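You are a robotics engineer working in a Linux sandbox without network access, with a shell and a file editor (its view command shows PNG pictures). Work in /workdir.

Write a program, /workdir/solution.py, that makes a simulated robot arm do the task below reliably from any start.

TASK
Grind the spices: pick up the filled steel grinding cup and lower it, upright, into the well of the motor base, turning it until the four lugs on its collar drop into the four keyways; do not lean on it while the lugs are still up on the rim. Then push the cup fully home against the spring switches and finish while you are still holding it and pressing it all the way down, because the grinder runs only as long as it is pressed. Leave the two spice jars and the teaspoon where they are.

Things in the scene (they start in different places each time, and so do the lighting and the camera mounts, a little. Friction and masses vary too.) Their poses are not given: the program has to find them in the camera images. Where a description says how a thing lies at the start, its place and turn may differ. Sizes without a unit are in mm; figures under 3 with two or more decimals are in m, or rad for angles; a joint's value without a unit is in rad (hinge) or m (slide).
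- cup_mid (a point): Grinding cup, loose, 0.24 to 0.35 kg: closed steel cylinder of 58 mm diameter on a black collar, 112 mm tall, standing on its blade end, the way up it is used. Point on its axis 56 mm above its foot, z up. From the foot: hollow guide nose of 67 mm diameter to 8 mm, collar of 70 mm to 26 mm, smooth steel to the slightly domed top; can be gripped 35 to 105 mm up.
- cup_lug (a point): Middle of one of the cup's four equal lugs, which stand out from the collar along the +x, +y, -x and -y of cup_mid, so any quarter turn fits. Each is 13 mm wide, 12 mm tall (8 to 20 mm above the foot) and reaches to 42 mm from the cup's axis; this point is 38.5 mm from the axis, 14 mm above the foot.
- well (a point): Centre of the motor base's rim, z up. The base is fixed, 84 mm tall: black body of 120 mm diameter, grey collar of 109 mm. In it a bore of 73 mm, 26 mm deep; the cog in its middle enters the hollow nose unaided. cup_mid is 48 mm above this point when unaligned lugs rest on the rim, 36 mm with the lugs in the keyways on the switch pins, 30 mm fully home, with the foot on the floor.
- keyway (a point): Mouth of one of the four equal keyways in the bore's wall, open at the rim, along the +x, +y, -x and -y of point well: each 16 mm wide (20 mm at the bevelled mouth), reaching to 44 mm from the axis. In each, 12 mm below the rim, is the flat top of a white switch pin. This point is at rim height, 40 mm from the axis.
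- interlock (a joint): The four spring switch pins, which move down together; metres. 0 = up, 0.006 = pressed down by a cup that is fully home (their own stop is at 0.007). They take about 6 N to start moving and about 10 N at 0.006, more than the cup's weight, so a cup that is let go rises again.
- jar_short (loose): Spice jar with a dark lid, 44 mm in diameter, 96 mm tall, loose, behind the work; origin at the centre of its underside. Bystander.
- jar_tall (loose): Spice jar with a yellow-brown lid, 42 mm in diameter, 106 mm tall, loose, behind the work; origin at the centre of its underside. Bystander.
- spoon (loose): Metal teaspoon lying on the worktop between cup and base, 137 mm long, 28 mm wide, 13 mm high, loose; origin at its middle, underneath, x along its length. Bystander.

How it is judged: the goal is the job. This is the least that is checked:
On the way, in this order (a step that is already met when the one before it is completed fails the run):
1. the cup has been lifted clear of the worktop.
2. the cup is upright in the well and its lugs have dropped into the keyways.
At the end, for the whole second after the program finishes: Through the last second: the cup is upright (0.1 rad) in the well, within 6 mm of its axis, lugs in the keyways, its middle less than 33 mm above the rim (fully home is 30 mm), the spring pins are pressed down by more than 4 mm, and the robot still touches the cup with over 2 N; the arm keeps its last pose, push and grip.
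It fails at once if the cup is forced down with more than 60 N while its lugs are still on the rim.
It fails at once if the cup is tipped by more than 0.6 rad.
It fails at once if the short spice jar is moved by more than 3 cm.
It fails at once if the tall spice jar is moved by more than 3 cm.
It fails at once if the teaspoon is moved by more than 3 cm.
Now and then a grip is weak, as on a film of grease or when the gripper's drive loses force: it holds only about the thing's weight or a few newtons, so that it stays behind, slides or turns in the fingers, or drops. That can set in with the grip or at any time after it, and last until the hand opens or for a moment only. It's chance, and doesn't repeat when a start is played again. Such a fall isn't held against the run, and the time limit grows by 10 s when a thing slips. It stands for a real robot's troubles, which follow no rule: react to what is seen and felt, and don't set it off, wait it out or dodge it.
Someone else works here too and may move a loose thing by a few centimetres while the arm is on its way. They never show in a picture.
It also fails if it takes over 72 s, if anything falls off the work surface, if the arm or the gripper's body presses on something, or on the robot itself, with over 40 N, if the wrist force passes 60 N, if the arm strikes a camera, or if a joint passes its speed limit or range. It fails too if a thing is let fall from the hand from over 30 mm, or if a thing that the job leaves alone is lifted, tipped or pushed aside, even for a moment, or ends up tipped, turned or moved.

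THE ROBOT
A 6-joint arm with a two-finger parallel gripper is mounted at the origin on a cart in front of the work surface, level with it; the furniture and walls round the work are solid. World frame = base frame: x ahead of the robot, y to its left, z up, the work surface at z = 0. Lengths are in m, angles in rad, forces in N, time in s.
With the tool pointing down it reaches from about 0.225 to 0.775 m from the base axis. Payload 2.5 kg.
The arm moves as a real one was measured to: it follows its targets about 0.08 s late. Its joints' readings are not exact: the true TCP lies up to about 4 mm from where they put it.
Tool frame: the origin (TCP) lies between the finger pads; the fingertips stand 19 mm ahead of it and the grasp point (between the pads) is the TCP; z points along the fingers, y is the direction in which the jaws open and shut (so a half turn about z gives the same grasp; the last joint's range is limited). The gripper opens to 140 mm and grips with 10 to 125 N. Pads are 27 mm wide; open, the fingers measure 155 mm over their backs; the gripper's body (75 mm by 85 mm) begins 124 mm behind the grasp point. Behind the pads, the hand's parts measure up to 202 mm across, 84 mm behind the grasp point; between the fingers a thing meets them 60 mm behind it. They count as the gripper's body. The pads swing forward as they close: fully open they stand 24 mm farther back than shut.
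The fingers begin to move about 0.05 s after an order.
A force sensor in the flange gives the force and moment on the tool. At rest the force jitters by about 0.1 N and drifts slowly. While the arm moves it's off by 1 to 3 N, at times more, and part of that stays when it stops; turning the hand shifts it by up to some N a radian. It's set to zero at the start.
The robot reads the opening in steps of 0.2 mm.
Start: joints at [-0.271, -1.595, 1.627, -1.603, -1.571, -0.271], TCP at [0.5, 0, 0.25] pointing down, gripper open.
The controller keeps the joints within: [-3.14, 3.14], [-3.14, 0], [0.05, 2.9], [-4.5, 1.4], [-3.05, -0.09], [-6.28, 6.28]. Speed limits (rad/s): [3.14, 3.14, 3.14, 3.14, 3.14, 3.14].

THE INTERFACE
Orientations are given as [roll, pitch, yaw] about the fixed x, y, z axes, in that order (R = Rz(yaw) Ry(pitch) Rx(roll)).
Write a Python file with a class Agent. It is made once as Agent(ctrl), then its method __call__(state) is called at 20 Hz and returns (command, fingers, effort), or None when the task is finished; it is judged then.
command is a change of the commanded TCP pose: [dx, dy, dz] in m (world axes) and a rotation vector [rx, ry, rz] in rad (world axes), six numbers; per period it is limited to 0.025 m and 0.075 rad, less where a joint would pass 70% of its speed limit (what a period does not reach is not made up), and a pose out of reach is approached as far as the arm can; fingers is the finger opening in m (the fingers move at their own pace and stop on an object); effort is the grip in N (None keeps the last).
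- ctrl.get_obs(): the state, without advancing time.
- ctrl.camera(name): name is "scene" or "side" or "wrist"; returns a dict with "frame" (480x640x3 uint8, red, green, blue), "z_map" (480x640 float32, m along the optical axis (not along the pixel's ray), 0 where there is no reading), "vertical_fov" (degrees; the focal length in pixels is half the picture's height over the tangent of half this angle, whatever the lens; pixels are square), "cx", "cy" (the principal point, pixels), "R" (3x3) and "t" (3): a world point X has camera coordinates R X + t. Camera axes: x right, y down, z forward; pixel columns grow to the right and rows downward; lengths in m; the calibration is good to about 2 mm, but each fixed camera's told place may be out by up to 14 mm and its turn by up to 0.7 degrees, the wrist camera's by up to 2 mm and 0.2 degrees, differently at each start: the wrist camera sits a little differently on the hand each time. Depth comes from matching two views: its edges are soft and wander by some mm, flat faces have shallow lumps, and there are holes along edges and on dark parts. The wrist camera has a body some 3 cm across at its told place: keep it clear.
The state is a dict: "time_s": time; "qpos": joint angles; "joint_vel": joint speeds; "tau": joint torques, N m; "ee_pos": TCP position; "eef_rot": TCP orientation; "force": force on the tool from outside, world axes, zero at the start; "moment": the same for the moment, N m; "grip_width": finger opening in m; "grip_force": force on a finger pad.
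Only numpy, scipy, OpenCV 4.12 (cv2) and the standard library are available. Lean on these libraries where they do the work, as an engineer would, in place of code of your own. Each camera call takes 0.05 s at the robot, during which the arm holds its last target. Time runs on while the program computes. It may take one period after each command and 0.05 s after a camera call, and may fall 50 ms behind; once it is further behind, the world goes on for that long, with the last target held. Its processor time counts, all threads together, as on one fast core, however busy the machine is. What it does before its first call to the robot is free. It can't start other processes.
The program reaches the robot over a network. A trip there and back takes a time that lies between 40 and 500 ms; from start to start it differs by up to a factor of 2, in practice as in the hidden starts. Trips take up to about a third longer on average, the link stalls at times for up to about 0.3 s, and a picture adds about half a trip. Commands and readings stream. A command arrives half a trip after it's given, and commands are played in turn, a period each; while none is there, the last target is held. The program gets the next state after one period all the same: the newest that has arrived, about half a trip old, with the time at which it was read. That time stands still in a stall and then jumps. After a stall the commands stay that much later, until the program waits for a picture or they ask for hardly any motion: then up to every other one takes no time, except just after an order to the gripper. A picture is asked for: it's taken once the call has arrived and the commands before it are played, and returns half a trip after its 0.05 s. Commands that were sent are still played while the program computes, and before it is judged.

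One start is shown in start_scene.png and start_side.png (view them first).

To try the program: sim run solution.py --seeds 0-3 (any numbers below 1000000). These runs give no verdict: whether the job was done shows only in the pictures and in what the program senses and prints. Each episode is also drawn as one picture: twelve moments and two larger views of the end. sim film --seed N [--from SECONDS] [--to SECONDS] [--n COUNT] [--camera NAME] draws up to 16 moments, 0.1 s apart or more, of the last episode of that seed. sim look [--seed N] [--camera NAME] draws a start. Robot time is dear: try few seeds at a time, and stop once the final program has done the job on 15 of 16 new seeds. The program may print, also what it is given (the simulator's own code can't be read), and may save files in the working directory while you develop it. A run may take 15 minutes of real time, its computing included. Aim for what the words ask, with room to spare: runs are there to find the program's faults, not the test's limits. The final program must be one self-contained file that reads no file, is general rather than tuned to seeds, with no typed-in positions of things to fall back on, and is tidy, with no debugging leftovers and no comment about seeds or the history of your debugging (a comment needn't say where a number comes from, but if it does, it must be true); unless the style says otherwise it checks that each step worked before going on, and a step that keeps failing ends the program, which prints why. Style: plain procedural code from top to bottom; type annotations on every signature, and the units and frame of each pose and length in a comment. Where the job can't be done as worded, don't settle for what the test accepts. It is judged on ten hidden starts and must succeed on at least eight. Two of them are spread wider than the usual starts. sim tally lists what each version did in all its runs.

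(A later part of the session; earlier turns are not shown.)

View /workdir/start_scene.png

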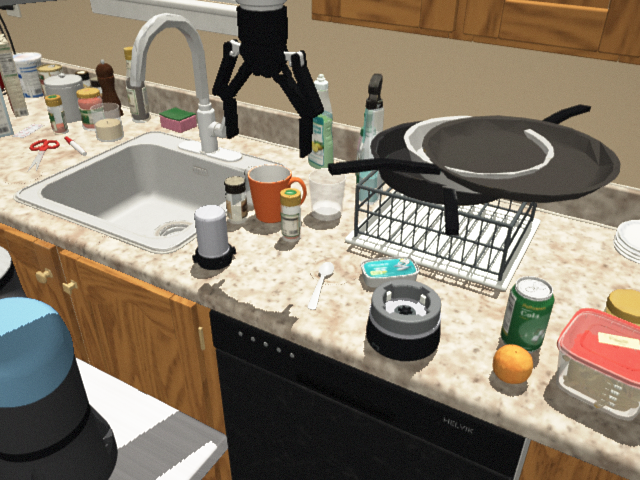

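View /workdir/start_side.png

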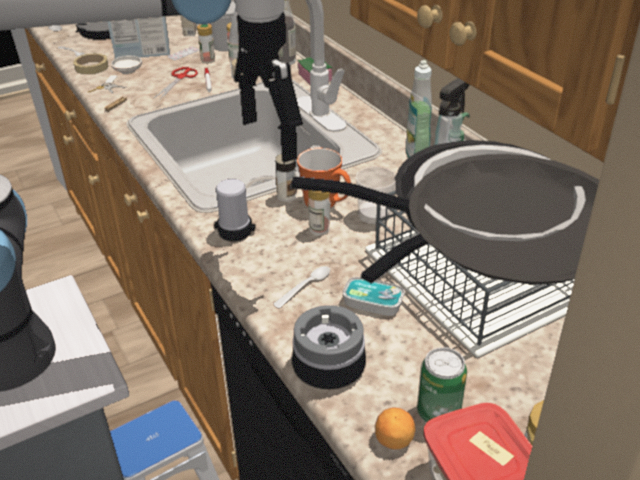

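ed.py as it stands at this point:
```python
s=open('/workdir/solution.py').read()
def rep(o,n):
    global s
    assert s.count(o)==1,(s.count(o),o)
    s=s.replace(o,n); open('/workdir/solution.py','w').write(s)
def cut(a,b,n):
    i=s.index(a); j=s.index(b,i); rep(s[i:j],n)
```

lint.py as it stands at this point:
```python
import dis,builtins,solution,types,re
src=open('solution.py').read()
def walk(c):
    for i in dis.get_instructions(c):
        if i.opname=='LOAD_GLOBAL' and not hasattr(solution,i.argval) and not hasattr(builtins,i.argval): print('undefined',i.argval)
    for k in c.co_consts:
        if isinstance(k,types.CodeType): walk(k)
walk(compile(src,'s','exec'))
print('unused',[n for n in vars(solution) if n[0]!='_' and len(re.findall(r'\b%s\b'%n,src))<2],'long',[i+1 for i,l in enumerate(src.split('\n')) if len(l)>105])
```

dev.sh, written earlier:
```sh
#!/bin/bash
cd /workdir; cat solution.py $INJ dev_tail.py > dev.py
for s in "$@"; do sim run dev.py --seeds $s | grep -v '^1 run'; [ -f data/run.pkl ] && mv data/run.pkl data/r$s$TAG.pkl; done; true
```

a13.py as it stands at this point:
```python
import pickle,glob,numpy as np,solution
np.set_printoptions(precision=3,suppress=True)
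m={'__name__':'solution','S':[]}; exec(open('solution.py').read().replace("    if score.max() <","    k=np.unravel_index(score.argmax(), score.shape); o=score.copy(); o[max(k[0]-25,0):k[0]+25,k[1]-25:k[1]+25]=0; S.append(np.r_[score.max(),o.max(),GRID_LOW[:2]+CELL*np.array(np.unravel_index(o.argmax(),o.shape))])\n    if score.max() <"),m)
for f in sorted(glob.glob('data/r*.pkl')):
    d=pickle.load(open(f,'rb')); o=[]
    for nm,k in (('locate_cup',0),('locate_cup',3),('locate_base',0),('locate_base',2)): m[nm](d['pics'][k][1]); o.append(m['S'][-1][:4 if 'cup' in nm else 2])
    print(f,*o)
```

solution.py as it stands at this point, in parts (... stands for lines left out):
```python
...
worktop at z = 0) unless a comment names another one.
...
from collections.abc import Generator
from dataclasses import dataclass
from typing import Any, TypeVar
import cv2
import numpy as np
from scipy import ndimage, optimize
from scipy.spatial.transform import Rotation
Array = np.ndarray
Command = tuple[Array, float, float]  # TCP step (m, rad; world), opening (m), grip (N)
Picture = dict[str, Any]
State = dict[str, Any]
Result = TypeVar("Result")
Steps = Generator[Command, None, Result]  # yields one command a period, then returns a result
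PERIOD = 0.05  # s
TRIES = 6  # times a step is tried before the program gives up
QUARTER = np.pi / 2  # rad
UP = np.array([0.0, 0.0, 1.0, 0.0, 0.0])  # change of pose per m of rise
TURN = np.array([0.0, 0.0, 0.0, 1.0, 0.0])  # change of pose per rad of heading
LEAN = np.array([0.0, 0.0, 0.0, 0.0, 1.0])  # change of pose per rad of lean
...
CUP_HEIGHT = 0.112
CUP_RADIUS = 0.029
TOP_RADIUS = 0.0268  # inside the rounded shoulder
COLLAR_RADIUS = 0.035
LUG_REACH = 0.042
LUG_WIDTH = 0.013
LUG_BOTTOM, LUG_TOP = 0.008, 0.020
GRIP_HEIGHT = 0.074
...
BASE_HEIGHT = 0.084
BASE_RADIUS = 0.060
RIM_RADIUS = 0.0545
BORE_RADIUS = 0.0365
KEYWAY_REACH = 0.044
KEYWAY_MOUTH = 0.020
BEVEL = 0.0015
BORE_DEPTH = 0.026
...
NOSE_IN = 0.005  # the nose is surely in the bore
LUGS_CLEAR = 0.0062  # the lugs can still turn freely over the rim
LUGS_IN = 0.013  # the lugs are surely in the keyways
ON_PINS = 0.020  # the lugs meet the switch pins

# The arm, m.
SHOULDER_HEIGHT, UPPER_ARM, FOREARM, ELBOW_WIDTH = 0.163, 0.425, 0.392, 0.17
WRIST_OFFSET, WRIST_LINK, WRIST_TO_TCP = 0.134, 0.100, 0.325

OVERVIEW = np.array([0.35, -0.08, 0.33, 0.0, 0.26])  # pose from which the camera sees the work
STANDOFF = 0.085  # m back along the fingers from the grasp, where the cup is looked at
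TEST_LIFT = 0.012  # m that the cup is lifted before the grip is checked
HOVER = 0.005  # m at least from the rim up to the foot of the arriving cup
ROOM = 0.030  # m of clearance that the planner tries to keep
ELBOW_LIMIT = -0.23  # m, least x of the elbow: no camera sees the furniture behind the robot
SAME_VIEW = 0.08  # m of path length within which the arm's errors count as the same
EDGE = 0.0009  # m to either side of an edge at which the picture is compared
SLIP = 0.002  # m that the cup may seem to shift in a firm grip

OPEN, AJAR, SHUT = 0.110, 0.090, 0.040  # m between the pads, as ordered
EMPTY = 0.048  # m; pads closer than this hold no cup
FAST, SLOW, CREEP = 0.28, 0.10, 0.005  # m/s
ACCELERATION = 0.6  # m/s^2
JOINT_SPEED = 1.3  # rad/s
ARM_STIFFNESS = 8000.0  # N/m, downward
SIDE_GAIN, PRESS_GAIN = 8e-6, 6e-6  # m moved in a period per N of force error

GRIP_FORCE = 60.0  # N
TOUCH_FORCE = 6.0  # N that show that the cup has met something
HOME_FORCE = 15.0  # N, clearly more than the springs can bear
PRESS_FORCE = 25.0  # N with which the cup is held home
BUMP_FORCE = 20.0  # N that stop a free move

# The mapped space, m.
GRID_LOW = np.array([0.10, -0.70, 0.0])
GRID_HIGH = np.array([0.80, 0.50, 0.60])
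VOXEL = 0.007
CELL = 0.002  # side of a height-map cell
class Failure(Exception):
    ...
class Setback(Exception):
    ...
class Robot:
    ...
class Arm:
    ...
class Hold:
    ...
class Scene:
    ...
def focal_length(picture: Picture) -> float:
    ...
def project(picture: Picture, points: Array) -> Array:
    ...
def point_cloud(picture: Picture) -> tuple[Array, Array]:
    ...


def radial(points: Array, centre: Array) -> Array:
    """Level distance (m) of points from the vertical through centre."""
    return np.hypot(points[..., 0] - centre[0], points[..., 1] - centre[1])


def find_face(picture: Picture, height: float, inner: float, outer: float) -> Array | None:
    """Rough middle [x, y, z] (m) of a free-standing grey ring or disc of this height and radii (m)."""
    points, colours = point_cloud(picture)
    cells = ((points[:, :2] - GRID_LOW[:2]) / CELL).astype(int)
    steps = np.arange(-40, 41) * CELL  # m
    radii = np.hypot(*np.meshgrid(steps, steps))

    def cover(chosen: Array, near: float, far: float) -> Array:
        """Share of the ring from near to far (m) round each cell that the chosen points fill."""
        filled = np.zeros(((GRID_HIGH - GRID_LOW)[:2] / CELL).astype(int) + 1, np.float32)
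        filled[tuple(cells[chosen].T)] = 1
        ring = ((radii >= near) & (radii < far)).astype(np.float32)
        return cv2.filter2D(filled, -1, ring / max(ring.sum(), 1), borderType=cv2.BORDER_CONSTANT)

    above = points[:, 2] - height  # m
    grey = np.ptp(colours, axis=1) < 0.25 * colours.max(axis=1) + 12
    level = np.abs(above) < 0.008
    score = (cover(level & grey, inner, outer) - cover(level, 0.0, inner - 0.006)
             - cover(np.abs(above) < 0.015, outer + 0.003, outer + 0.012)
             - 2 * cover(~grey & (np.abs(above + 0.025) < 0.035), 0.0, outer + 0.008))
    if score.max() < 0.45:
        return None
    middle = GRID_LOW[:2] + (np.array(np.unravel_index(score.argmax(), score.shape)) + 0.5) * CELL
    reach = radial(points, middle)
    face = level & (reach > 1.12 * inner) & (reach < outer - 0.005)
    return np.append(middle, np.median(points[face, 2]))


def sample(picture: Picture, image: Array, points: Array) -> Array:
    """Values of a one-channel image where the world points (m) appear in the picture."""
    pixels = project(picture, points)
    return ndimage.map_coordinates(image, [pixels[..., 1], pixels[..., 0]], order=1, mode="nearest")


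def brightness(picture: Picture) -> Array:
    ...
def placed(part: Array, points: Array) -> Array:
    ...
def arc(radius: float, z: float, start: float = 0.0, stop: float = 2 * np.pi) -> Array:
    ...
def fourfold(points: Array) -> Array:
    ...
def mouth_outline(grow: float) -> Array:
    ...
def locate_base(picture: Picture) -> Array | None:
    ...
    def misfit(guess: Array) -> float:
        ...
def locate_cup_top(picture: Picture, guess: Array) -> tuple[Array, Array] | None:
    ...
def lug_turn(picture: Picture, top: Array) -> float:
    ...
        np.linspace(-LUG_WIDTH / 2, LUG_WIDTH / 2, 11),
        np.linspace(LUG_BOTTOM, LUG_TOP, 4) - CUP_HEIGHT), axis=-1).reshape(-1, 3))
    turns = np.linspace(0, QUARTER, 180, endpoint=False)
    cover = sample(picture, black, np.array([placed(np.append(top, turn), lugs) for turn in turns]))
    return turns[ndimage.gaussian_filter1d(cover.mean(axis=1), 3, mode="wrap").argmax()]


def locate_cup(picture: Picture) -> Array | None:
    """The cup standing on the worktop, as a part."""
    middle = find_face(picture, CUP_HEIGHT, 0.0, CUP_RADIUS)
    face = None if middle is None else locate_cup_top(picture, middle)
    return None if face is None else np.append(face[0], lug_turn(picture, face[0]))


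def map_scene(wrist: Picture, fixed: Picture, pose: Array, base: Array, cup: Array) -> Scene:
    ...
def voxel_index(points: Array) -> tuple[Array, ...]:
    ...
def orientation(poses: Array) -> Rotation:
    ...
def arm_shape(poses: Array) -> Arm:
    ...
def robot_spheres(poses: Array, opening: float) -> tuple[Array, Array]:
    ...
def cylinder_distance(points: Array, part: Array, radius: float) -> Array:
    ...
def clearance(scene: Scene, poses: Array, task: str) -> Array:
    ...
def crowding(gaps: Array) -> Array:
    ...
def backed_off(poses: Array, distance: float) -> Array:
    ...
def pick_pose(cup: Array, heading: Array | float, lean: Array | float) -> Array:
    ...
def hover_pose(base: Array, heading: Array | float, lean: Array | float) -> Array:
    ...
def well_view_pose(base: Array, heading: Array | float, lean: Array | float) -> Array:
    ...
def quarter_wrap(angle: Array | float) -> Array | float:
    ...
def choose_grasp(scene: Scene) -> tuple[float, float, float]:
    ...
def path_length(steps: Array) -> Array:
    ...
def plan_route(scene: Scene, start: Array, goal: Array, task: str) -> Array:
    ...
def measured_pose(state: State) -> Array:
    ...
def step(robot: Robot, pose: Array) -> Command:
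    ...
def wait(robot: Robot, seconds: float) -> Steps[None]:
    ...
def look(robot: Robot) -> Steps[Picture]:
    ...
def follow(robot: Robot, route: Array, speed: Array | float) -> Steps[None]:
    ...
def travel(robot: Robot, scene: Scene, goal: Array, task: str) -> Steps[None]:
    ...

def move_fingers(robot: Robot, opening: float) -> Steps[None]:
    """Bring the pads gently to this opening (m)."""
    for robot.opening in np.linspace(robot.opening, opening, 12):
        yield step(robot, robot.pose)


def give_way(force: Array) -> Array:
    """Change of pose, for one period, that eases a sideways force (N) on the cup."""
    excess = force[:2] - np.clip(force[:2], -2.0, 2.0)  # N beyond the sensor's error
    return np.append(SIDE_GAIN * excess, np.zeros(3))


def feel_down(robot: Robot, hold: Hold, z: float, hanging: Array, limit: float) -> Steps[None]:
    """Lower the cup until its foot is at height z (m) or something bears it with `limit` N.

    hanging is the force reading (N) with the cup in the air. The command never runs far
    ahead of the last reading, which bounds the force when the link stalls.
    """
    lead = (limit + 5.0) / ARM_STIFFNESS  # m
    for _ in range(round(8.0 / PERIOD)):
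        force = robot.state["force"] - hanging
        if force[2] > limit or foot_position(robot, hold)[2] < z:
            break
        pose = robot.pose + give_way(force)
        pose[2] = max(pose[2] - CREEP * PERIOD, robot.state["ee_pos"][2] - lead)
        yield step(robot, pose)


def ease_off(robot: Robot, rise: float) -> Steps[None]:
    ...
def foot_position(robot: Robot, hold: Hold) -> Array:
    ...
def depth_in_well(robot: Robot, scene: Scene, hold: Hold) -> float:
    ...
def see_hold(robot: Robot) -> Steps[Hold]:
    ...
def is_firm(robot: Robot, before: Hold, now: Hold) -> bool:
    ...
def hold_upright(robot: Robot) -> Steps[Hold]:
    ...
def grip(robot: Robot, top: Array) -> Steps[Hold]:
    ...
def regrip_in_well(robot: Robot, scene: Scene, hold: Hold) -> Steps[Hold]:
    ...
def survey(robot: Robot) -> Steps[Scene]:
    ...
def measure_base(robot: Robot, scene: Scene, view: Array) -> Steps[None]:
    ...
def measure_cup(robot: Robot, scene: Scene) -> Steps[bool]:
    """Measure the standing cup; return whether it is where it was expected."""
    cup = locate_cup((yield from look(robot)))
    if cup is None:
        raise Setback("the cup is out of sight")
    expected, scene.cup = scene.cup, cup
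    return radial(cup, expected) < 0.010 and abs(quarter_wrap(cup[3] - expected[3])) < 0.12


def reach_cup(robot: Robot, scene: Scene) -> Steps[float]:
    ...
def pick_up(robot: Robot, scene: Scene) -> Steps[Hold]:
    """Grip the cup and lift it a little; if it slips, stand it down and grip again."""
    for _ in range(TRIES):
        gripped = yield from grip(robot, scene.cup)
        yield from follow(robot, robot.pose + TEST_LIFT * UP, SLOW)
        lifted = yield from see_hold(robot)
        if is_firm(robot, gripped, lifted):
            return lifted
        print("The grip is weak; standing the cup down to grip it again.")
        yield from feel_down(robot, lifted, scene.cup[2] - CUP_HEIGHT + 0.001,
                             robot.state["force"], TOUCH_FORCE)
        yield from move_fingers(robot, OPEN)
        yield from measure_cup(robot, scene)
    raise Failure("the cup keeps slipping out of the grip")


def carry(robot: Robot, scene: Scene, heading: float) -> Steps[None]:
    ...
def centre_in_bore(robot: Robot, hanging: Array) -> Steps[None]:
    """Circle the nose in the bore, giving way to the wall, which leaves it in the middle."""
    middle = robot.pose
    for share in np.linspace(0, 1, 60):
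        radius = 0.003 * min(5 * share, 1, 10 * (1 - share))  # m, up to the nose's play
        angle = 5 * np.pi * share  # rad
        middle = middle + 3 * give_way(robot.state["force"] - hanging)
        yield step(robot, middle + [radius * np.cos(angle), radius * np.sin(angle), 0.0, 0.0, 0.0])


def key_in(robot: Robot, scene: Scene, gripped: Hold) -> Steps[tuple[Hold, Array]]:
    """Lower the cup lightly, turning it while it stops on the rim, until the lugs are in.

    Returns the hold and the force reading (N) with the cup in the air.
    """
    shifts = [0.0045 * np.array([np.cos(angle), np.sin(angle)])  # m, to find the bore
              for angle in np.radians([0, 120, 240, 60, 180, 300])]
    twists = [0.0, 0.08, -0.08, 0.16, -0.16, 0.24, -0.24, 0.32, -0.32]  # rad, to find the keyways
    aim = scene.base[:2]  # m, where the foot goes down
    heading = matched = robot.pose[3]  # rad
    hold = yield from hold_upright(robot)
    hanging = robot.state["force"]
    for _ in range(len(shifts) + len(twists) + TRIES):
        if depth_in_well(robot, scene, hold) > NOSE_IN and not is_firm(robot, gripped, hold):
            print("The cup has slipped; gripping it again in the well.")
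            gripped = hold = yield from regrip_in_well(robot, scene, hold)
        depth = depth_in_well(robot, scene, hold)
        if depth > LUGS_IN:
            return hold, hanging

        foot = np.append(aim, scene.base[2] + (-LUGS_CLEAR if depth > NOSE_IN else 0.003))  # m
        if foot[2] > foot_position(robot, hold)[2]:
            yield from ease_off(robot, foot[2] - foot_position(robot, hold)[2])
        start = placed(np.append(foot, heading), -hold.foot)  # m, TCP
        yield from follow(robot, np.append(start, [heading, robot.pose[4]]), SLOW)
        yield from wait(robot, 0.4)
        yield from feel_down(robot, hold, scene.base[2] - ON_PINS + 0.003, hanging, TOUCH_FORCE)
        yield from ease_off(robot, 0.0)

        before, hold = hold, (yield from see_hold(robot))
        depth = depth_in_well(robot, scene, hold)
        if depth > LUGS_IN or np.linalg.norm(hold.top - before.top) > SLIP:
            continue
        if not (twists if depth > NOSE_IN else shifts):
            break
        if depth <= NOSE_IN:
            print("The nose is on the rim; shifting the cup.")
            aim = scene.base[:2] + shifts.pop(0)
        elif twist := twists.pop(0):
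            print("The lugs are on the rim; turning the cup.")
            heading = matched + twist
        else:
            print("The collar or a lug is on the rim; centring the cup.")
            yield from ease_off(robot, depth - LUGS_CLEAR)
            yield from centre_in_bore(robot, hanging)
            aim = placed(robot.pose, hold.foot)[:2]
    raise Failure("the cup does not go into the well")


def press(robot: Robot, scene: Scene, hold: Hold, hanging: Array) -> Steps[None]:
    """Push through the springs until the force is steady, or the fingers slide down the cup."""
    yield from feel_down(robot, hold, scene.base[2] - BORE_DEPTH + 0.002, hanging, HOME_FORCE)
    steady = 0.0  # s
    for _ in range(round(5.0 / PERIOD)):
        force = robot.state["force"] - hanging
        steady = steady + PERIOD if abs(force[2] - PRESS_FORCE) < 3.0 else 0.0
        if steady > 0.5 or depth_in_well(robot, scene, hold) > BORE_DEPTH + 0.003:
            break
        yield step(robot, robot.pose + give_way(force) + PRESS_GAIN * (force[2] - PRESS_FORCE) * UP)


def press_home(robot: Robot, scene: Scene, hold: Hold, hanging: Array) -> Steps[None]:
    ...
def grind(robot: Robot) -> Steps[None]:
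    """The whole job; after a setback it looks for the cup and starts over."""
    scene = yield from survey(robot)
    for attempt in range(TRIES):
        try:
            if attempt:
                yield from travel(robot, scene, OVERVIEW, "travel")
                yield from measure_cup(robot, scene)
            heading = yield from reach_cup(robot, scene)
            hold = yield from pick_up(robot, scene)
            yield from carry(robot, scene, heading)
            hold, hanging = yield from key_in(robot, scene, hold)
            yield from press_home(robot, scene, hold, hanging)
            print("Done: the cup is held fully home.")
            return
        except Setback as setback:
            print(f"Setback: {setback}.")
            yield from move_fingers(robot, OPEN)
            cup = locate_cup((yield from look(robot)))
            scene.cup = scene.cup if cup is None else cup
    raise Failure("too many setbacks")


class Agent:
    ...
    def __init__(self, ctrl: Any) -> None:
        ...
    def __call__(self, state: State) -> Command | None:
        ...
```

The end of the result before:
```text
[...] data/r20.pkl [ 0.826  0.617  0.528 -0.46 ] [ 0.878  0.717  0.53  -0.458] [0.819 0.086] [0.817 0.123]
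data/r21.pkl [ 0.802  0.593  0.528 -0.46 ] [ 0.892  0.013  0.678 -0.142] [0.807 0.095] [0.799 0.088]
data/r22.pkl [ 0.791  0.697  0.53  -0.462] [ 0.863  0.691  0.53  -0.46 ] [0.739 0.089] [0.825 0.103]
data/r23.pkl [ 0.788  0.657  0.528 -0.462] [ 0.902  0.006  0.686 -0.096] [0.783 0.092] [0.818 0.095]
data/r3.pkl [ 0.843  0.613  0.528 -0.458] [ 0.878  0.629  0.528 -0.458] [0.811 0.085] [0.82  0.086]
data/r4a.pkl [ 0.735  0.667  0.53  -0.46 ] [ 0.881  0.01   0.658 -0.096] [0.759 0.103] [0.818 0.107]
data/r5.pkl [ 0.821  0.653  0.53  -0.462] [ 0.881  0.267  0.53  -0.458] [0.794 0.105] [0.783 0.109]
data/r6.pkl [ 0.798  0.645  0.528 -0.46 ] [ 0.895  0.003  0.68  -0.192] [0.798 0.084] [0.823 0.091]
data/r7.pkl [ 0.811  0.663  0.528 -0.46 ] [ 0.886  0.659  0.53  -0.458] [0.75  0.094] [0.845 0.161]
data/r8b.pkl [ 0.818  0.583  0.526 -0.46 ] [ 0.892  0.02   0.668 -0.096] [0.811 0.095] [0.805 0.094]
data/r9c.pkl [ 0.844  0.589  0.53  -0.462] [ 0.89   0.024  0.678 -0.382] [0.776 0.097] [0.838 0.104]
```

```bash
cd /workdir; cat > a14.py <<'E'
from solution import *
import pickle,sys
np.set_printoptions(precision=2,suppress=True,linewidth=250)
for s in sys.argv[1:]:
    d=pickle.load(open(f'data/r{s}.pkl','rb'))
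    s0=[x[2] for x in d['pics'] if x[2]['grip_width']<.06 and radial(x[2]['ee_pos'],d['base'])<.01][0]
    def tq(st):
        r=orientation(measured_pose(st)).apply([0,0,.225]); return (st['moment']-s0['moment']-np.cross(r,st['force']-s0['force']))[2]
    L=[x[0] for x in d['log'] if x[0]['time_s']>s0['time_s']]
    print(s,np.array([tq(st) for st in L[::12]]))
E
python3 a14.py 105 0 3 10 12e 20 22 4a; python3 - <<'E'
import pickle,cv2,numpy as np
d=pickle.load(open('data/r105.pkl','rb'))
cv2.imwrite('pics/m.png',np.hstack([cv2.resize((255*(d['pics'][k][1]['frame'][110:400,170:400,::-1]/255)**.6).astype(np.uint8),None,fx=1.7,fy=1.7,interpolation=cv2.INTER_CUBIC) for k in (2,5,8,9,11)]))
E
```

View /workdir/pics/m.png

```text
105 [-0.03 -0.04  0.03  0.05  0.02 -0.02  0.24 -0.06 -0.21  0.15 -0.42  0.29 -0.06  0.    0.04  0.34  0.7   0.2   0.97  0.97  1.25  0.98  0.83  0.88  0.85  0.86  0.89  0.99  0.92  0.04  0.16  0.06  1.17  1.05  0.36  0.43  0.49  0.51  0.49  0.96  0.56]
0 [-0.01  0.05  0.07  0.01 -0.02  0.03  0.04  0.07  0.01 -0.    0.01  0.02 -0.02  0.    0.02  0.03  0.04  0.11]
3 [-0.03 -0.05 -0.07 -0.07 -0.   -0.01  0.07 -0.02 -0.06 -0.02 -0.09 -0.05 -0.33 -0.43 -0.45 -0.41 -0.64 -0.58]
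10 [-0.03 -0.05 -0.07 -0.04  0.01 -0.06 -0.19 -0.21 -0.19 -0.2  -0.1   0.13  0.19  0.13  0.39  0.41]
12e [-0.01  0.08  0.06  0.05 -0.09 -0.1  -0.22 -0.33 -0.07  0.13 -0.25 -0.09 -0.13 -0.02  0.01  0.04  0.01 -0.02  0.07 -0.05 -0.07 -0.01 -0.01  0.04  0.02  0.02  0.15  0.    0.18  0.05  0.1   0.13  0.13  0.85  0.06  0.45]
20 [ 0.01 -0.02 -0.03 -0.04 -0.06 -0.06 -0.05 -0.03 -0.03 -0.03 -0.03 -0.01 -0.06 -0.08 -0.03 -0.07 -0.08 -0.02  0.03 -0.02]
22 [-0.03  0.01 -0.05 -0.05 -0.04 -0.04 -0.07 -0.06 -0.07 -0.07 -0.08 -0.22 -0.28 -0.27 -0.46 -0.33 -0.28 -0.19]
4a [-0.01  0.    0.04  0.01 -0.01 -0.    0.34 -0.04 -0.38 -0.02 -0.28  0.    0.02 -0.02  0.16  0.05  0.02  0.01  0.24  0.04 -0.03 -0.05  0.02 -0.05  0.08  0.08  0.14  0.04 -0.01 -0.03 -0.05 -0.05 -0.03 -0.04 -0.06 -0.06 -0.    0.02  0.24 -0.04  0.02
  0.02]
```

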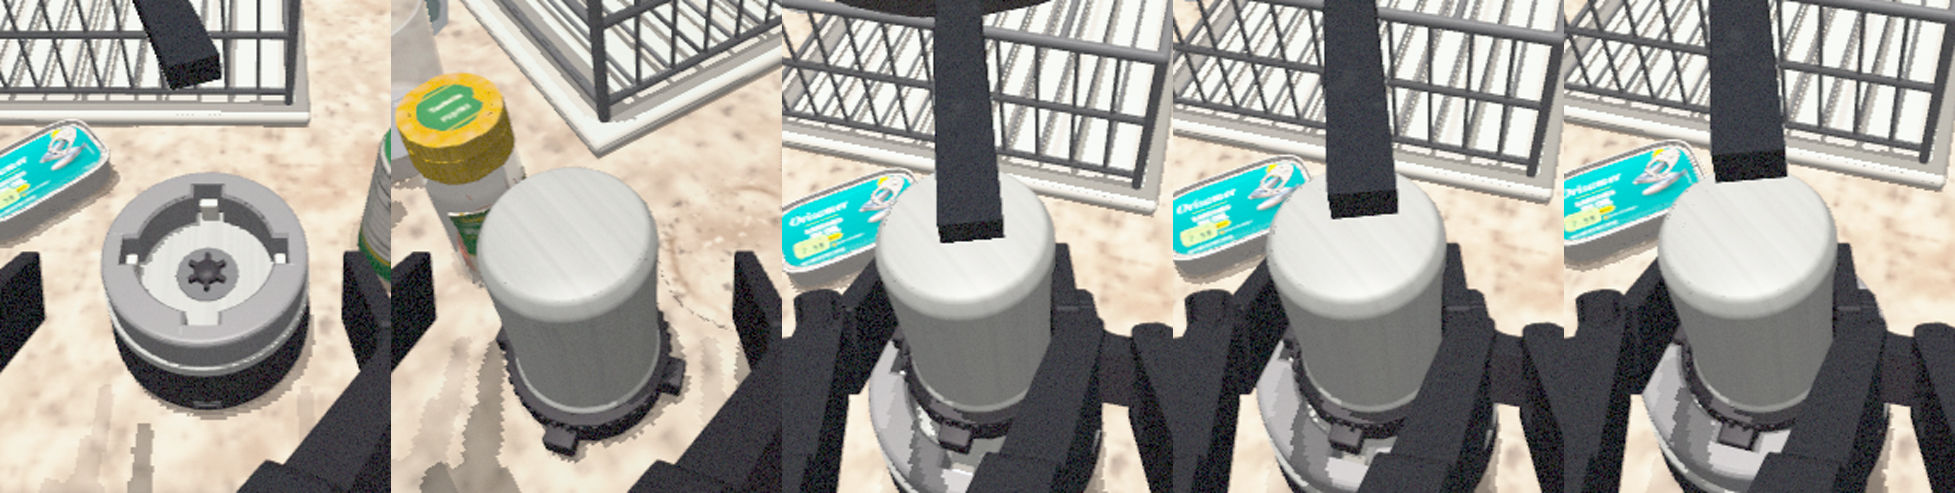

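```bash
cd /workdir; python3 - <<'E'
from ed import *
cut("    above = points[:, 2] - height","    if score.max()",'''    worktop = np.median(points[np.abs(points[:, 2]) < 0.015, 2])  # m, its z as this picture has it
    above = points[:, 2] - worktop - height  # m
    grey = np.ptp(colours, axis=1) < 0.25 * colours.max(axis=1) + 12
    level = np.abs(above) < 0.005
    wall = (above < -0.012) & (above > -0.06)
    painted = cover(wall & ~grey, 0.0, outer + 0.008) / (cover(wall, 0.0, outer + 0.008) + 0.03)
    score = (cover(level & grey, inner, outer) - cover(level, 0.0, inner - 0.006)
             - cover(np.abs(above) < 0.015, outer + 0.003, outer + 0.012)
             - np.maximum(painted - 0.15, 0))
''')
cut("def give_way","def feel_down",'''def felt_load(state: State) -> Array:
    """Force [x, y, z] (N) on the hand and the torque (N m) about the vertical through the TCP."""
    lever = orientation(measured_pose(state)).apply([0.0, 0.0, SENSOR_TO_TCP])  # m
    return np.append(state["force"], (state["moment"] - np.cross(lever, state["force"]))[2])


def give_way(load: Array) -> Array:
    """Change of pose, for one period, that eases the sideways force and the torque of a load."""
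    x, y, _, torque = load - np.clip(load, -LOAD_ERROR, LOAD_ERROR)
    return np.array([SIDE_GAIN * x, SIDE_GAIN * y, 0.0, TWIST_GAIN * torque, 0.0])


''')
rep("WRIST_OFFSET, WRIST_LINK, WRIST_TO_TCP = 0.134, 0.100, 0.325","WRIST_OFFSET, WRIST_LINK, WRIST_TO_TCP, SENSOR_TO_TCP = 0.134, 0.100, 0.325, 0.225")
rep("per N of force error\n","per N of force error\nTWIST_GAIN = 0.002  # rad turned in a period per N m of torque\nLOAD_ERROR = np.array([2.0, 2.0, 2.0, 0.25])  # N, N, N, N m that may be the sensor's error\n")
rep("hanging is the force reading (N) with the cup in the air.","hanging is the load felt with the cup in the air.")
rep('''        force = robot.state["force"] - hanging
        if force[2] > limit''','''        load = felt_load(robot.state) - hanging
        if load[2] > limit''')
rep("pose = robot.pose + give_way(force)","pose = robot.pose + give_way(load)")
rep('robot.state["force"], TOUCH_FORCE','felt_load(robot.state), TOUCH_FORCE')
rep('give_way(robot.state["force"] - hanging)','give_way(felt_load(robot.state) - hanging)')
rep("the hold and the force reading (N) with","the hold and the load felt with")
rep('hanging = robot.state["force"]','hanging = felt_load(robot.state)')
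rep('''        force = robot.state["force"] - hanging
        steady = steady + PERIOD if abs(force[2]''','''        load = felt_load(robot.state) - hanging
        steady = steady + PERIOD if abs(load[2]''')
rep("give_way(force) + PRESS_GAIN * (force[2]","give_way(load) + PRESS_GAIN * (load[2]")
E
python3 lint.py; sed -i "s/('locate_cup',3),/('locate_cup',3),('locate_cup',[i for i,x in enumerate(d['pics']) if x[2]['grip_width']<.06][0]-1),/; s/\[:4 if 'cup' in nm else 2\]/[:2]/" a13.py; python3 a13.py
```

```text
unused ['Agent'] long []
data/r0.pkl [0.844 0.734] [0.877 0.014] [0.895 0.047] [0.793 0.094] [0.809 0.088]
data/r1.pkl [0.864 0.815] [0.941 0.869] [0.91  0.908] [0.786 0.085] [0.796 0.088]
data/r10.pkl [0.797 0.677] [0.814 0.007] [0.857 0.071] [0.792 0.084] [0.799 0.116]
data/r105.pkl [0.836 0.734] [0.812 0.439] [0.871 0.063] [0.799 0.088] [0.828 0.186]
data/r11d.pkl [0.786 0.726] [0.854 0.011] [0.902 0.045] [0.812 0.085] [0.775 0.083]
data/r12e.pkl [0.822 0.652] [0.78  0.033] [0.83 0.11] [0.786 0.073] [0.776 0.136]
data/r13.pkl [0.838 0.783] [0.893 0.046] [0.91 0.05] [0.785 0.089] [0.825 0.108]
data/r15d.pkl [0.786 0.757] [0.856 0.001] [0.901 0.044] [0.773 0.087] [0.8   0.087]
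data/r2.pkl [0.824 0.729] [0.889 0.008] [0.911 0.048] [0.804 0.089] [0.811 0.082]
data/r20.pkl [0.809 0.682] [0.874 0.764] [0.899 0.799] [0.801 0.078] [0.8   0.116]
data/r21.pkl [0.786 0.651] [0.886 0.013] [0.911 0.051] [0.797 0.089] [0.797 0.082]
data/r22.pkl [0.835 0.724] [0.877 0.752] [0.913 0.752] [0.81  0.084] [0.818 0.105]
data/r23.pkl [0.812 0.763] [0.878 0.007] [0.916 0.05 ] [0.802 0.076] [0.819 0.087]
data/r3.pkl [0.827 0.676] [0.864 0.73 ] [0.892 0.266] [0.792 0.08 ] [0.784 0.079]
data/r4a.pkl [0.834 0.798] [0.893 0.014] [0.911 0.044] [0.808 0.089] [0.826 0.084]
data/r5.pkl [0.845 0.691] [0.887 0.331] [0.904 0.047] [0.819 0.096] [0.787 0.081]
data/r6.pkl [0.791 0.725] [0.883 0.   ] [0.892 0.047] [0.793 0.077] [0.819 0.089]
data/r7.pkl [0.811 0.775] [0.884 0.736] [0.908 0.739] [0.753 0.085] [0.82  0.173]
data/r8b.pkl [0.783 0.7  ] [0.874 0.012] [0.892 0.047] [0.796 0.091] [0.801 0.088]
data/r9c.pkl [0.842 0.763] [0.89  0.075] [0.911 0.045] [0.773 0.088] [0.822 0.11 ]
```

```bash
cd /workdir; cat > a15.py <<'E'
from solution import *
import pickle,glob
np.set_printoptions(precision=2,suppress=True,linewidth=220)
for f in sorted(glob.glob('data/r*.pkl')):
    d=pickle.load(open(f,'rb')); ka=[i for i,x in enumerate(d['pics']) if x[2]['grip_width']<.06][0]-1
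    o=[]
    for k in (0,ka-1,ka):
        p=d['pics'][k][1]; P,C=point_cloud(p); w=np.median(P[abs(P[:,2])<.015,2])
        for nm,c in (('cup',locate_cup(p)),('can',np.array([.53,-.459]))):
            r=radial(P,c); t=(r<.015)&(abs(P[:,2]-.11)<.02); wl=(r<.037)&(P[:,2]-w<.1)&(P[:,2]-w>.03)
            if t.sum()<20: o.append(nm+' '*25); continue
            sat=np.ptp(C[wl],axis=1)/(C[wl].max(1)+10.)
            o.append('%s h%.0f n%4d >.25 %.2f m%.2f'%(nm,1000*(np.median(P[t,2])-w),wl.sum(),(sat>.25).mean(),sat.mean()))
    print(f[6:-4].ljust(4),' | '.join(o))
E
python3 a15.py 2>/dev/null
```

```text
0    cup h112 n 621 >.25 0.00 m0.02 | can h111 n 872 >.25 0.38 m0.27 | cup h112 n  16 >.25 0.00 m0.07 | can                          | cup h112 n  11 >.25 0.09 m0.16 | can                         
1    cup h112 n 942 >.25 0.40 m0.25 | can h112 n 940 >.25 0.40 m0.25 | cup h112 n2120 >.25 0.35 m0.25 | can h112 n2120 >.25 0.35 m0.25 | cup h112 n   6 >.25 0.00 m0.10 | can h112 n4417 >.25 0.30 m0.24
10   cup h111 n 685 >.25 0.00 m0.05 | can h112 n 893 >.25 0.41 m0.32 | cup h111 n2517 >.25 0.00 m0.05 | can                          | cup h112 n3687 >.25 0.00 m0.05 | can                         
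105  cup h112 n 528 >.25 0.00 m0.04 | can h113 n 873 >.25 0.37 m0.26 | cup h111 n2525 >.25 0.00 m0.04 | can h115 n2034 >.25 0.27 m0.22 | cup h111 n3567 >.25 0.00 m0.04 | can                         
11d  cup h111 n 643 >.25 0.00 m0.05 | can h113 n 913 >.25 0.40 m0.28 | cup h111 n   9 >.25 0.00 m0.05 | can                          | cup h111 n   5 >.25 0.00 m0.05 | can                         
12e  cup h112 n 935 >.25 0.00 m0.03 | can h112 n 952 >.25 0.39 m0.26 | cup h112 n3498 >.25 0.00 m0.03 | can                          | cup h112 n5486 >.25 0.00 m0.03 | can                         
13   cup h112 n 102 >.25 0.00 m0.06 | can h113 n 896 >.25 0.41 m0.22 | cup h113 n 386 >.25 0.00 m0.05 | can h113 n3711 >.25 0.28 m0.19 | cup h113 n  33 >.25 0.00 m0.04 | can                         
15d  cup h111 n1012 >.25 0.00 m0.08 | can h112 n 950 >.25 0.37 m0.25 | cup h111 n  22 >.25 0.00 m0.06 | can                          | cup h111 n  11 >.25 0.00 m0.04 | can                         
2    cup h112 n 744 >.25 0.00 m0.05 | can h113 n 927 >.25 0.42 m0.31 | cup h112 n   8 >.25 0.00 m0.08 | can                          | cup h112 n   1 >.25 0.00 m0.07 | can                         
20   cup h112 n 888 >.25 0.00 m0.04 | can h112 n 983 >.25 0.40 m0.27 | cup h112 n  28 >.25 0.00 m0.08 | can h112 n1817 >.25 0.37 m0.24 | cup h112 n  12 >.25 0.00 m0.08 | can h112 n3967 >.25 0.30 m0.23
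21   cup h111 n 689 >.25 0.00 m0.04 | can h113 n 930 >.25 0.40 m0.28 | cup h111 n  14 >.25 0.00 m0.05 | can                          | cup h111 n  13 >.25 0.00 m0.06 | can                         
22   cup h113 n 679 >.25 0.00 m0.04 | can h113 n 901 >.25 0.37 m0.30 | cup h113 n  12 >.25 0.00 m0.06 | can h113 n2216 >.25 0.30 m0.27 | cup h113 n  11 >.25 0.00 m0.08 | can h113 n5236 >.25 0.26 m0.25
23   cup h111 n 863 >.25 0.00 m0.09 | can h113 n 897 >.25 0.43 m0.35 | cup h112 n   7 >.25 0.00 m0.08 | can                          | cup h112 n   8 >.25 0.00 m0.12 | can                         
3    cup h112 n 687 >.25 0.00 m0.07 | can h112 n 962 >.25 0.41 m0.29 | cup h112 n 406 >.25 0.00 m0.07 | can h112 n2760 >.25 0.29 m0.24 | cup h112 n  30 >.25 0.00 m0.07 | can h111 n 779 >.25 0.32 m0.25
4a   cup h113 n 892 >.25 0.30 m0.20 | can h113 n 891 >.25 0.30 m0.20 | cup h112 n  11 >.25 0.00 m0.07 | can                          | cup h112 n   0 >.25 nan mnan | can                         
5    cup h113 n  72 >.25 0.00 m0.08 | can h113 n 992 >.25 0.39 m0.30 | cup h113 n  14 >.25 0.00 m0.08 | can h113 n3010 >.25 0.30 m0.27 | cup h113 n   5 >.25 0.00 m0.09 | can                         
6    cup h111 n 888 >.25 0.00 m0.05 | can h112 n 922 >.25 0.39 m0.28 | cup h111 n  22 >.25 0.00 m0.06 | can                          | cup h112 n   5 >.25 0.00 m0.06 | can                         
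7    cup h113 n 827 >.25 0.00 m0.06 | can h113 n 882 >.25 0.37 m0.27 | cup h113 n 471 >.25 0.00 m0.06 | can h112 n2004 >.25 0.51 m0.32 | cup h113 n  52 >.25 0.00 m0.06 | can h112 n4145 >.25 0.38 m0.28
8b   cup h111 n 796 >.25 0.00 m0.09 | can h113 n 930 >.25 0.41 m0.33 | cup h111 n  24 >.25 0.00 m0.09 | can                          | cup h111 n   2 >.25 0.00 m0.03 | can                         
9c   cup h112 n 105 >.25 0.00 m0.12 | can h113 n 911 >.25 0.38 m0.22 | cup h113 n  12 >.25 0.00 m0.11 | can                          | cup h113 n   5 >.25 0.00 m0.08 | can
```

```bash
cd /workdir; python3 - <<'E'
from ed import *
cut("    worktop = np.median(points[np.abs","def sample(",'''    worktop = np.median(points[np.abs(points[:, 2]) < 0.015, 2])  # m, its z as this picture has it
    above = points[:, 2] - worktop - height  # m
    level = np.abs(above) < 0.005
    wall = (above < -0.010) & (above > -0.075)
    painted = np.ptp(colours, axis=1) > 0.25 * colours.max(axis=1) + 10
    score = (cover(level & ~painted, inner, outer) - cover(level, 0.0, inner - 0.006)
             - cover(np.abs(above) < 0.015, outer + 0.003, outer + 0.012))
    peaks = (score > 0.45) & (score == ndimage.maximum_filter(score, 25))
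    for cell in np.argwhere(peaks)[np.argsort(-score[peaks])]:
        middle = GRID_LOW[:2] + (cell + 0.5) * CELL
        reach = radial(points, middle)
        own_wall = painted[wall & (reach < outer + 0.007)]
        if own_wall.sum() < 0.05 * len(own_wall) + 10:  # a drinks can has a grey top but a painted wall
            face = level & (reach > 1.12 * inner) & (reach < outer - 0.005)
            return np.append(middle, np.median(points[face, 2]))
    return None


''')
E
python3 lint.py; cat > a16.py <<'E'
import pickle,glob,numpy as np,solution
m={'__name__':'solution','S':[]}; exec(open('solution.py').read().replace("        if own_wall.sum() <","        S.append((height,*middle,own_wall.sum()/(.05*len(own_wall)+10),score[tuple(cell)]))\n        if False and own_wall.sum() <"),m)
pics=[]
for f in glob.glob('data/r*.pkl'):
    d=pickle.load(open(f,'rb')); ka=[i for i,x in enumerate(d['pics']) if x[2]['grip_width']<.06][0]
    pics+=[p for n,p,st in d['pics'][:ka] if n=='wrist']
pics+=[pickle.load(open(f,'rb'))['wrist'] for f in glob.glob('data/o*')]
for p in pics: m['find_face'](p,.112,0,.029); m['find_face'](p,.084,.0365,.0545)
S=np.array(m['S']); can=np.hypot(S[:,1]-.53,S[:,2]+.459)<.02
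for n,k in (('can',can),('cup',~can&(S[:,0]>.1)),('base',~can&(S[:,0]<.1))): print(n,k.sum(),'paint/threshold',np.percentile(S[k,3],[0,5,50,100]).round(2),'score',np.percentile(S[k,4],[0,5,50]).round(2))
E
python3 a16.py; ./dev.sh 105
```

```text
unused ['Agent'] long []
can 57 paint/threshold [0.29 0.94 5.2  8.51] score [0.56 0.76 0.86]
cup 125 paint/threshold [0. 0. 0. 0.] score [0.51 0.78 0.86]
base 54 paint/threshold [0.   0.   0.   0.14] score [0.46 0.73 0.8 ]
seed 105: ran (37.42 s, 1.58 s of it while the program computed)
  peaks (forces smoothed over 0.04 s; joint_speed as a share of its limit): {'wrist_N': 21.48, 'joint_speed': 0.5}; upsets: ['grinder_cup was moved 29 mm at 6.7 s']
  printed:
    1.7 survey [ 479.9 -333.4   80.5   90.8] [524.3 -21.1 107.7  40.5]
    5.0 measure_base [ 481.4 -331.    80.7   90.7] from [ 0.3 50. ]
    8.3 measure_cup [546.9  -1.9 112.6  41. ] from [-50.  50.]
    The cup has moved; planning again.
    9.9 measure_cup [546.6  -2.1 111.6  41. ] from [-35.  50.]
    11.7 measure_cup [546.1  -1.4 111.8  42. ] from [-35.  50.]
    13.2 see_hold [ 1.2 -1.  37.6] [  1.5  -0.5 -74.4] depth 80.7 F [-4.4  5.2  3.4] grip 59
    14.0 see_hold [ 0.8 -1.1 37.6] [  0.9  -1.1 -74.4] depth 69.7 F [-2.4  2.1 -4.9] grip 60
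       tight carry -18
    19.4 see_hold [ 0.8 -1.4 37.5] [  1.5  -1.2 -74.5] depth -4.1 F [-6.5 -0.8 -4.8] grip 60
    23.9 see_hold [ 0.8 -1.6 37.6] [  1.9  -1.4 -74.4] depth 9.1 F [-7.7 -2.3 -1.4] grip 60
    The collar or a lug is on the rim; centring the cup.
    31.5 see_hold [ 0.4 -1.6 37.5] [  1.4  -1.5 -74.5] depth 17.7 F [-3.3 -2.3 -7.2] grip 61
    36.0 see_hold [ 0.6 -1.3 37.7] [  0.8  -1.6 -74.3] depth 25.5 F [-8.9  1.6 19.2] grip 62
    The cup is 25.5 mm down the well, pressed with 24 N.
    Done: the cup is held fully home.
seed 105 drawn, picture: /workdir/pics/film_67_105.png
```

```bash
cd /workdir; python3 - <<'E'
from ed import *
cut("def find_face","    points, colours = point_cloud",'''def find_face(picture: Picture, height: float, inner: float, outer: float,
              last_seen: Array | None = None) -> Array | None:
    """Rough middle [x, y, z] (m) of a free-standing grey ring or disc of this height and radii (m).

    Of several, it takes the nearest to the point last_seen (m), or without one the best match.
    """
''')
rep('''    for cell in np.argwhere(peaks)[np.argsort(-score[peaks])]:
        middle = GRID_LOW[:2] + (cell + 0.5) * CELL
''','''    middles = GRID_LOW[:2] + (np.argwhere(peaks) + 0.5) * CELL  # m
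    rank = -score[peaks] if last_seen is None else radial(middles, last_seen)
    for middle in middles[np.argsort(rank)]:
''')
rep("< 0.05 * len(own_wall)","< 0.03 * len(own_wall)")
rep('''def locate_cup(picture: Picture) -> Array | None:
    """The cup standing on the worktop, as a part."""
    middle = find_face(picture, CUP_HEIGHT, 0.0, CUP_RADIUS)''','''def locate_cup(picture: Picture, last_seen: Array | None = None) -> Array | None:
    """The cup standing on the worktop, as a part; last_seen is the part found before, if any."""
    middle = find_face(picture, CUP_HEIGHT, 0.0, CUP_RADIUS, last_seen)''')
rep('''    cup = locate_cup((yield from look(robot)))
    if cup is None:''','''    cup = locate_cup((yield from look(robot)), scene.cup)
    if cup is None:''')
rep("locate_cup((yield from look(robot)))","locate_cup((yield from look(robot)), scene.cup)")
E
python3 lint.py; python3 - <<'E'
from solution import *
import pickle,glob
bad=n=0
for f in glob.glob('data/r*.pkl'):
    d=pickle.load(open(f,'rb')); ka=[i for i,x in enumerate(d['pics']) if x[2]['grip_width']<.06][0]
    c=locate_cup(d['pics'][0][1]); c2=locate_cup(d['pics'][3][1],c); c3=locate_cup(d['pics'][ka-1][1],c2); b=[locate_base(d['pics'][k][1]) for k in (0,2)]
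    n+=1; bad+=max(radial(x,d['pics'][ka][2]['ee_pos']) for x in (c,c2,c3))>.04 or max(radial(x,d['base']) for x in b)>.01
print(n,bad)
E
sim run solution.py --seeds 200-207
```

```text
unused ['Agent'] long []
20 0
seed 200: ran (25.52 s, 1.31 s of it while the program computed)
  peaks (forces smoothed over 0.04 s; joint_speed as a share of its limit): {'wrist_N': 20.55, 'joint_speed': 0.26}
  printed:
    The cup is 25.7 mm down the well, pressed with 23 N.
    Done: the cup is held fully home.
seed 201: ran (29.56 s, 1.28 s of it while the program computed)
  peaks (forces smoothed over 0.04 s; joint_speed as a share of its limit): {'wrist_N': 21.05, 'joint_speed': 0.46}
  printed:
    The cup is 25.7 mm down the well, pressed with 23 N.
    Done: the cup is held fully home.
seed 202: ran (26.27 s, 1.3 s of it while the program computed)
  peaks (forces smoothed over 0.04 s; joint_speed as a share of its limit): {'wrist_N': 24.67, 'joint_speed': 0.29}
  printed:
    The cup is 25.6 mm down the well, pressed with 23 N.
    Done: the cup is held fully home.
seed 203: ran (30.72 s, 1.54 s of it while the program computed)
  peaks (forces smoothed over 0.04 s; joint_speed as a share of its limit): {'wrist_N': 21.95, 'joint_speed': 0.39}; upsets: ['grinder_cup was moved 23 mm at 6.2 s']
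  printed:
    The cup has moved; planning again.
    The cup is 25.6 mm down the well, pressed with 23 N.
    Done: the cup is held fully home.
seed 204: ran (25.4 s, 1.2 s of it while the program computed)
  peaks (forces smoothed over 0.04 s; joint_speed as a share of its limit): {'wrist_N': 27.09, 'joint_speed': 0.41}
  printed:
    The cup is 25.3 mm down the well, pressed with 20 N.
    Done: the cup is held fully home.
seed 205: ran (46.75 s, 1.72 s of it while the program computed)
  peaks (forces smoothed over 0.04 s; joint_speed as a share of its limit): {'wrist_N': 20.77, 'joint_speed': 0.53}; upsets: ['grinder_cup was moved 21 mm at 7.4 s']
  printed:
    The cup has moved; planning again.
    The collar or a lug is on the rim; centring the cup.
    The lugs are on the rim; turning the cup.
    The lugs are on the rim; turning the cup.
    The cup is 26.0 mm down the well, pressed with 24 N.
    Done: the cup is held fully home.
seed 206: ran (27.14 s, 1.58 s of it while the program computed)
  peaks (forces smoothed over 0.04 s; joint_speed as a share of its limit): {'wrist_N': 21.37, 'joint_speed': 0.4}; upsets: ['grinder_cup was moved 22 mm at 6.1 s']
  printed:
    The cup has moved; planning again.
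    The cup is 25.4 mm down the well, pressed with 24 N.
    Done: the cup is held fully home.
seed 207: ran (27.62 s, 1.57 s of it while the program computed)
  peaks (forces smoothed over 0.04 s; joint_speed as a share of its limit): {'wrist_N': 22.75, 'joint_speed': 0.29}; upsets: ['grinder_cup was moved 16 mm at 5.8 s']
  printed:
    The cup has moved; planning again.
    The cup is 26.0 mm down the well, pressed with 23 N.
    Done: the cup is held fully home.
seed 200 drawn, picture: /workdir/pics/film_75_200.png
seed 201 drawn, picture: /workdir/pics/film_75_201.png
seed 202 drawn, picture: /workdir/pics/film_75_202.png
seed 203 drawn, picture: /workdir/pics/film_75_203.png
seed 204 drawn, picture: /workdir/pics/film_75_204.png
seed 205 drawn, picture: /workdir/pics/film_75_205.png
seed 206 drawn, picture: /workdir/pics/film_75_206.png
seed 207 drawn, picture: /workdir/pics/film_75_207.png
8 run
```

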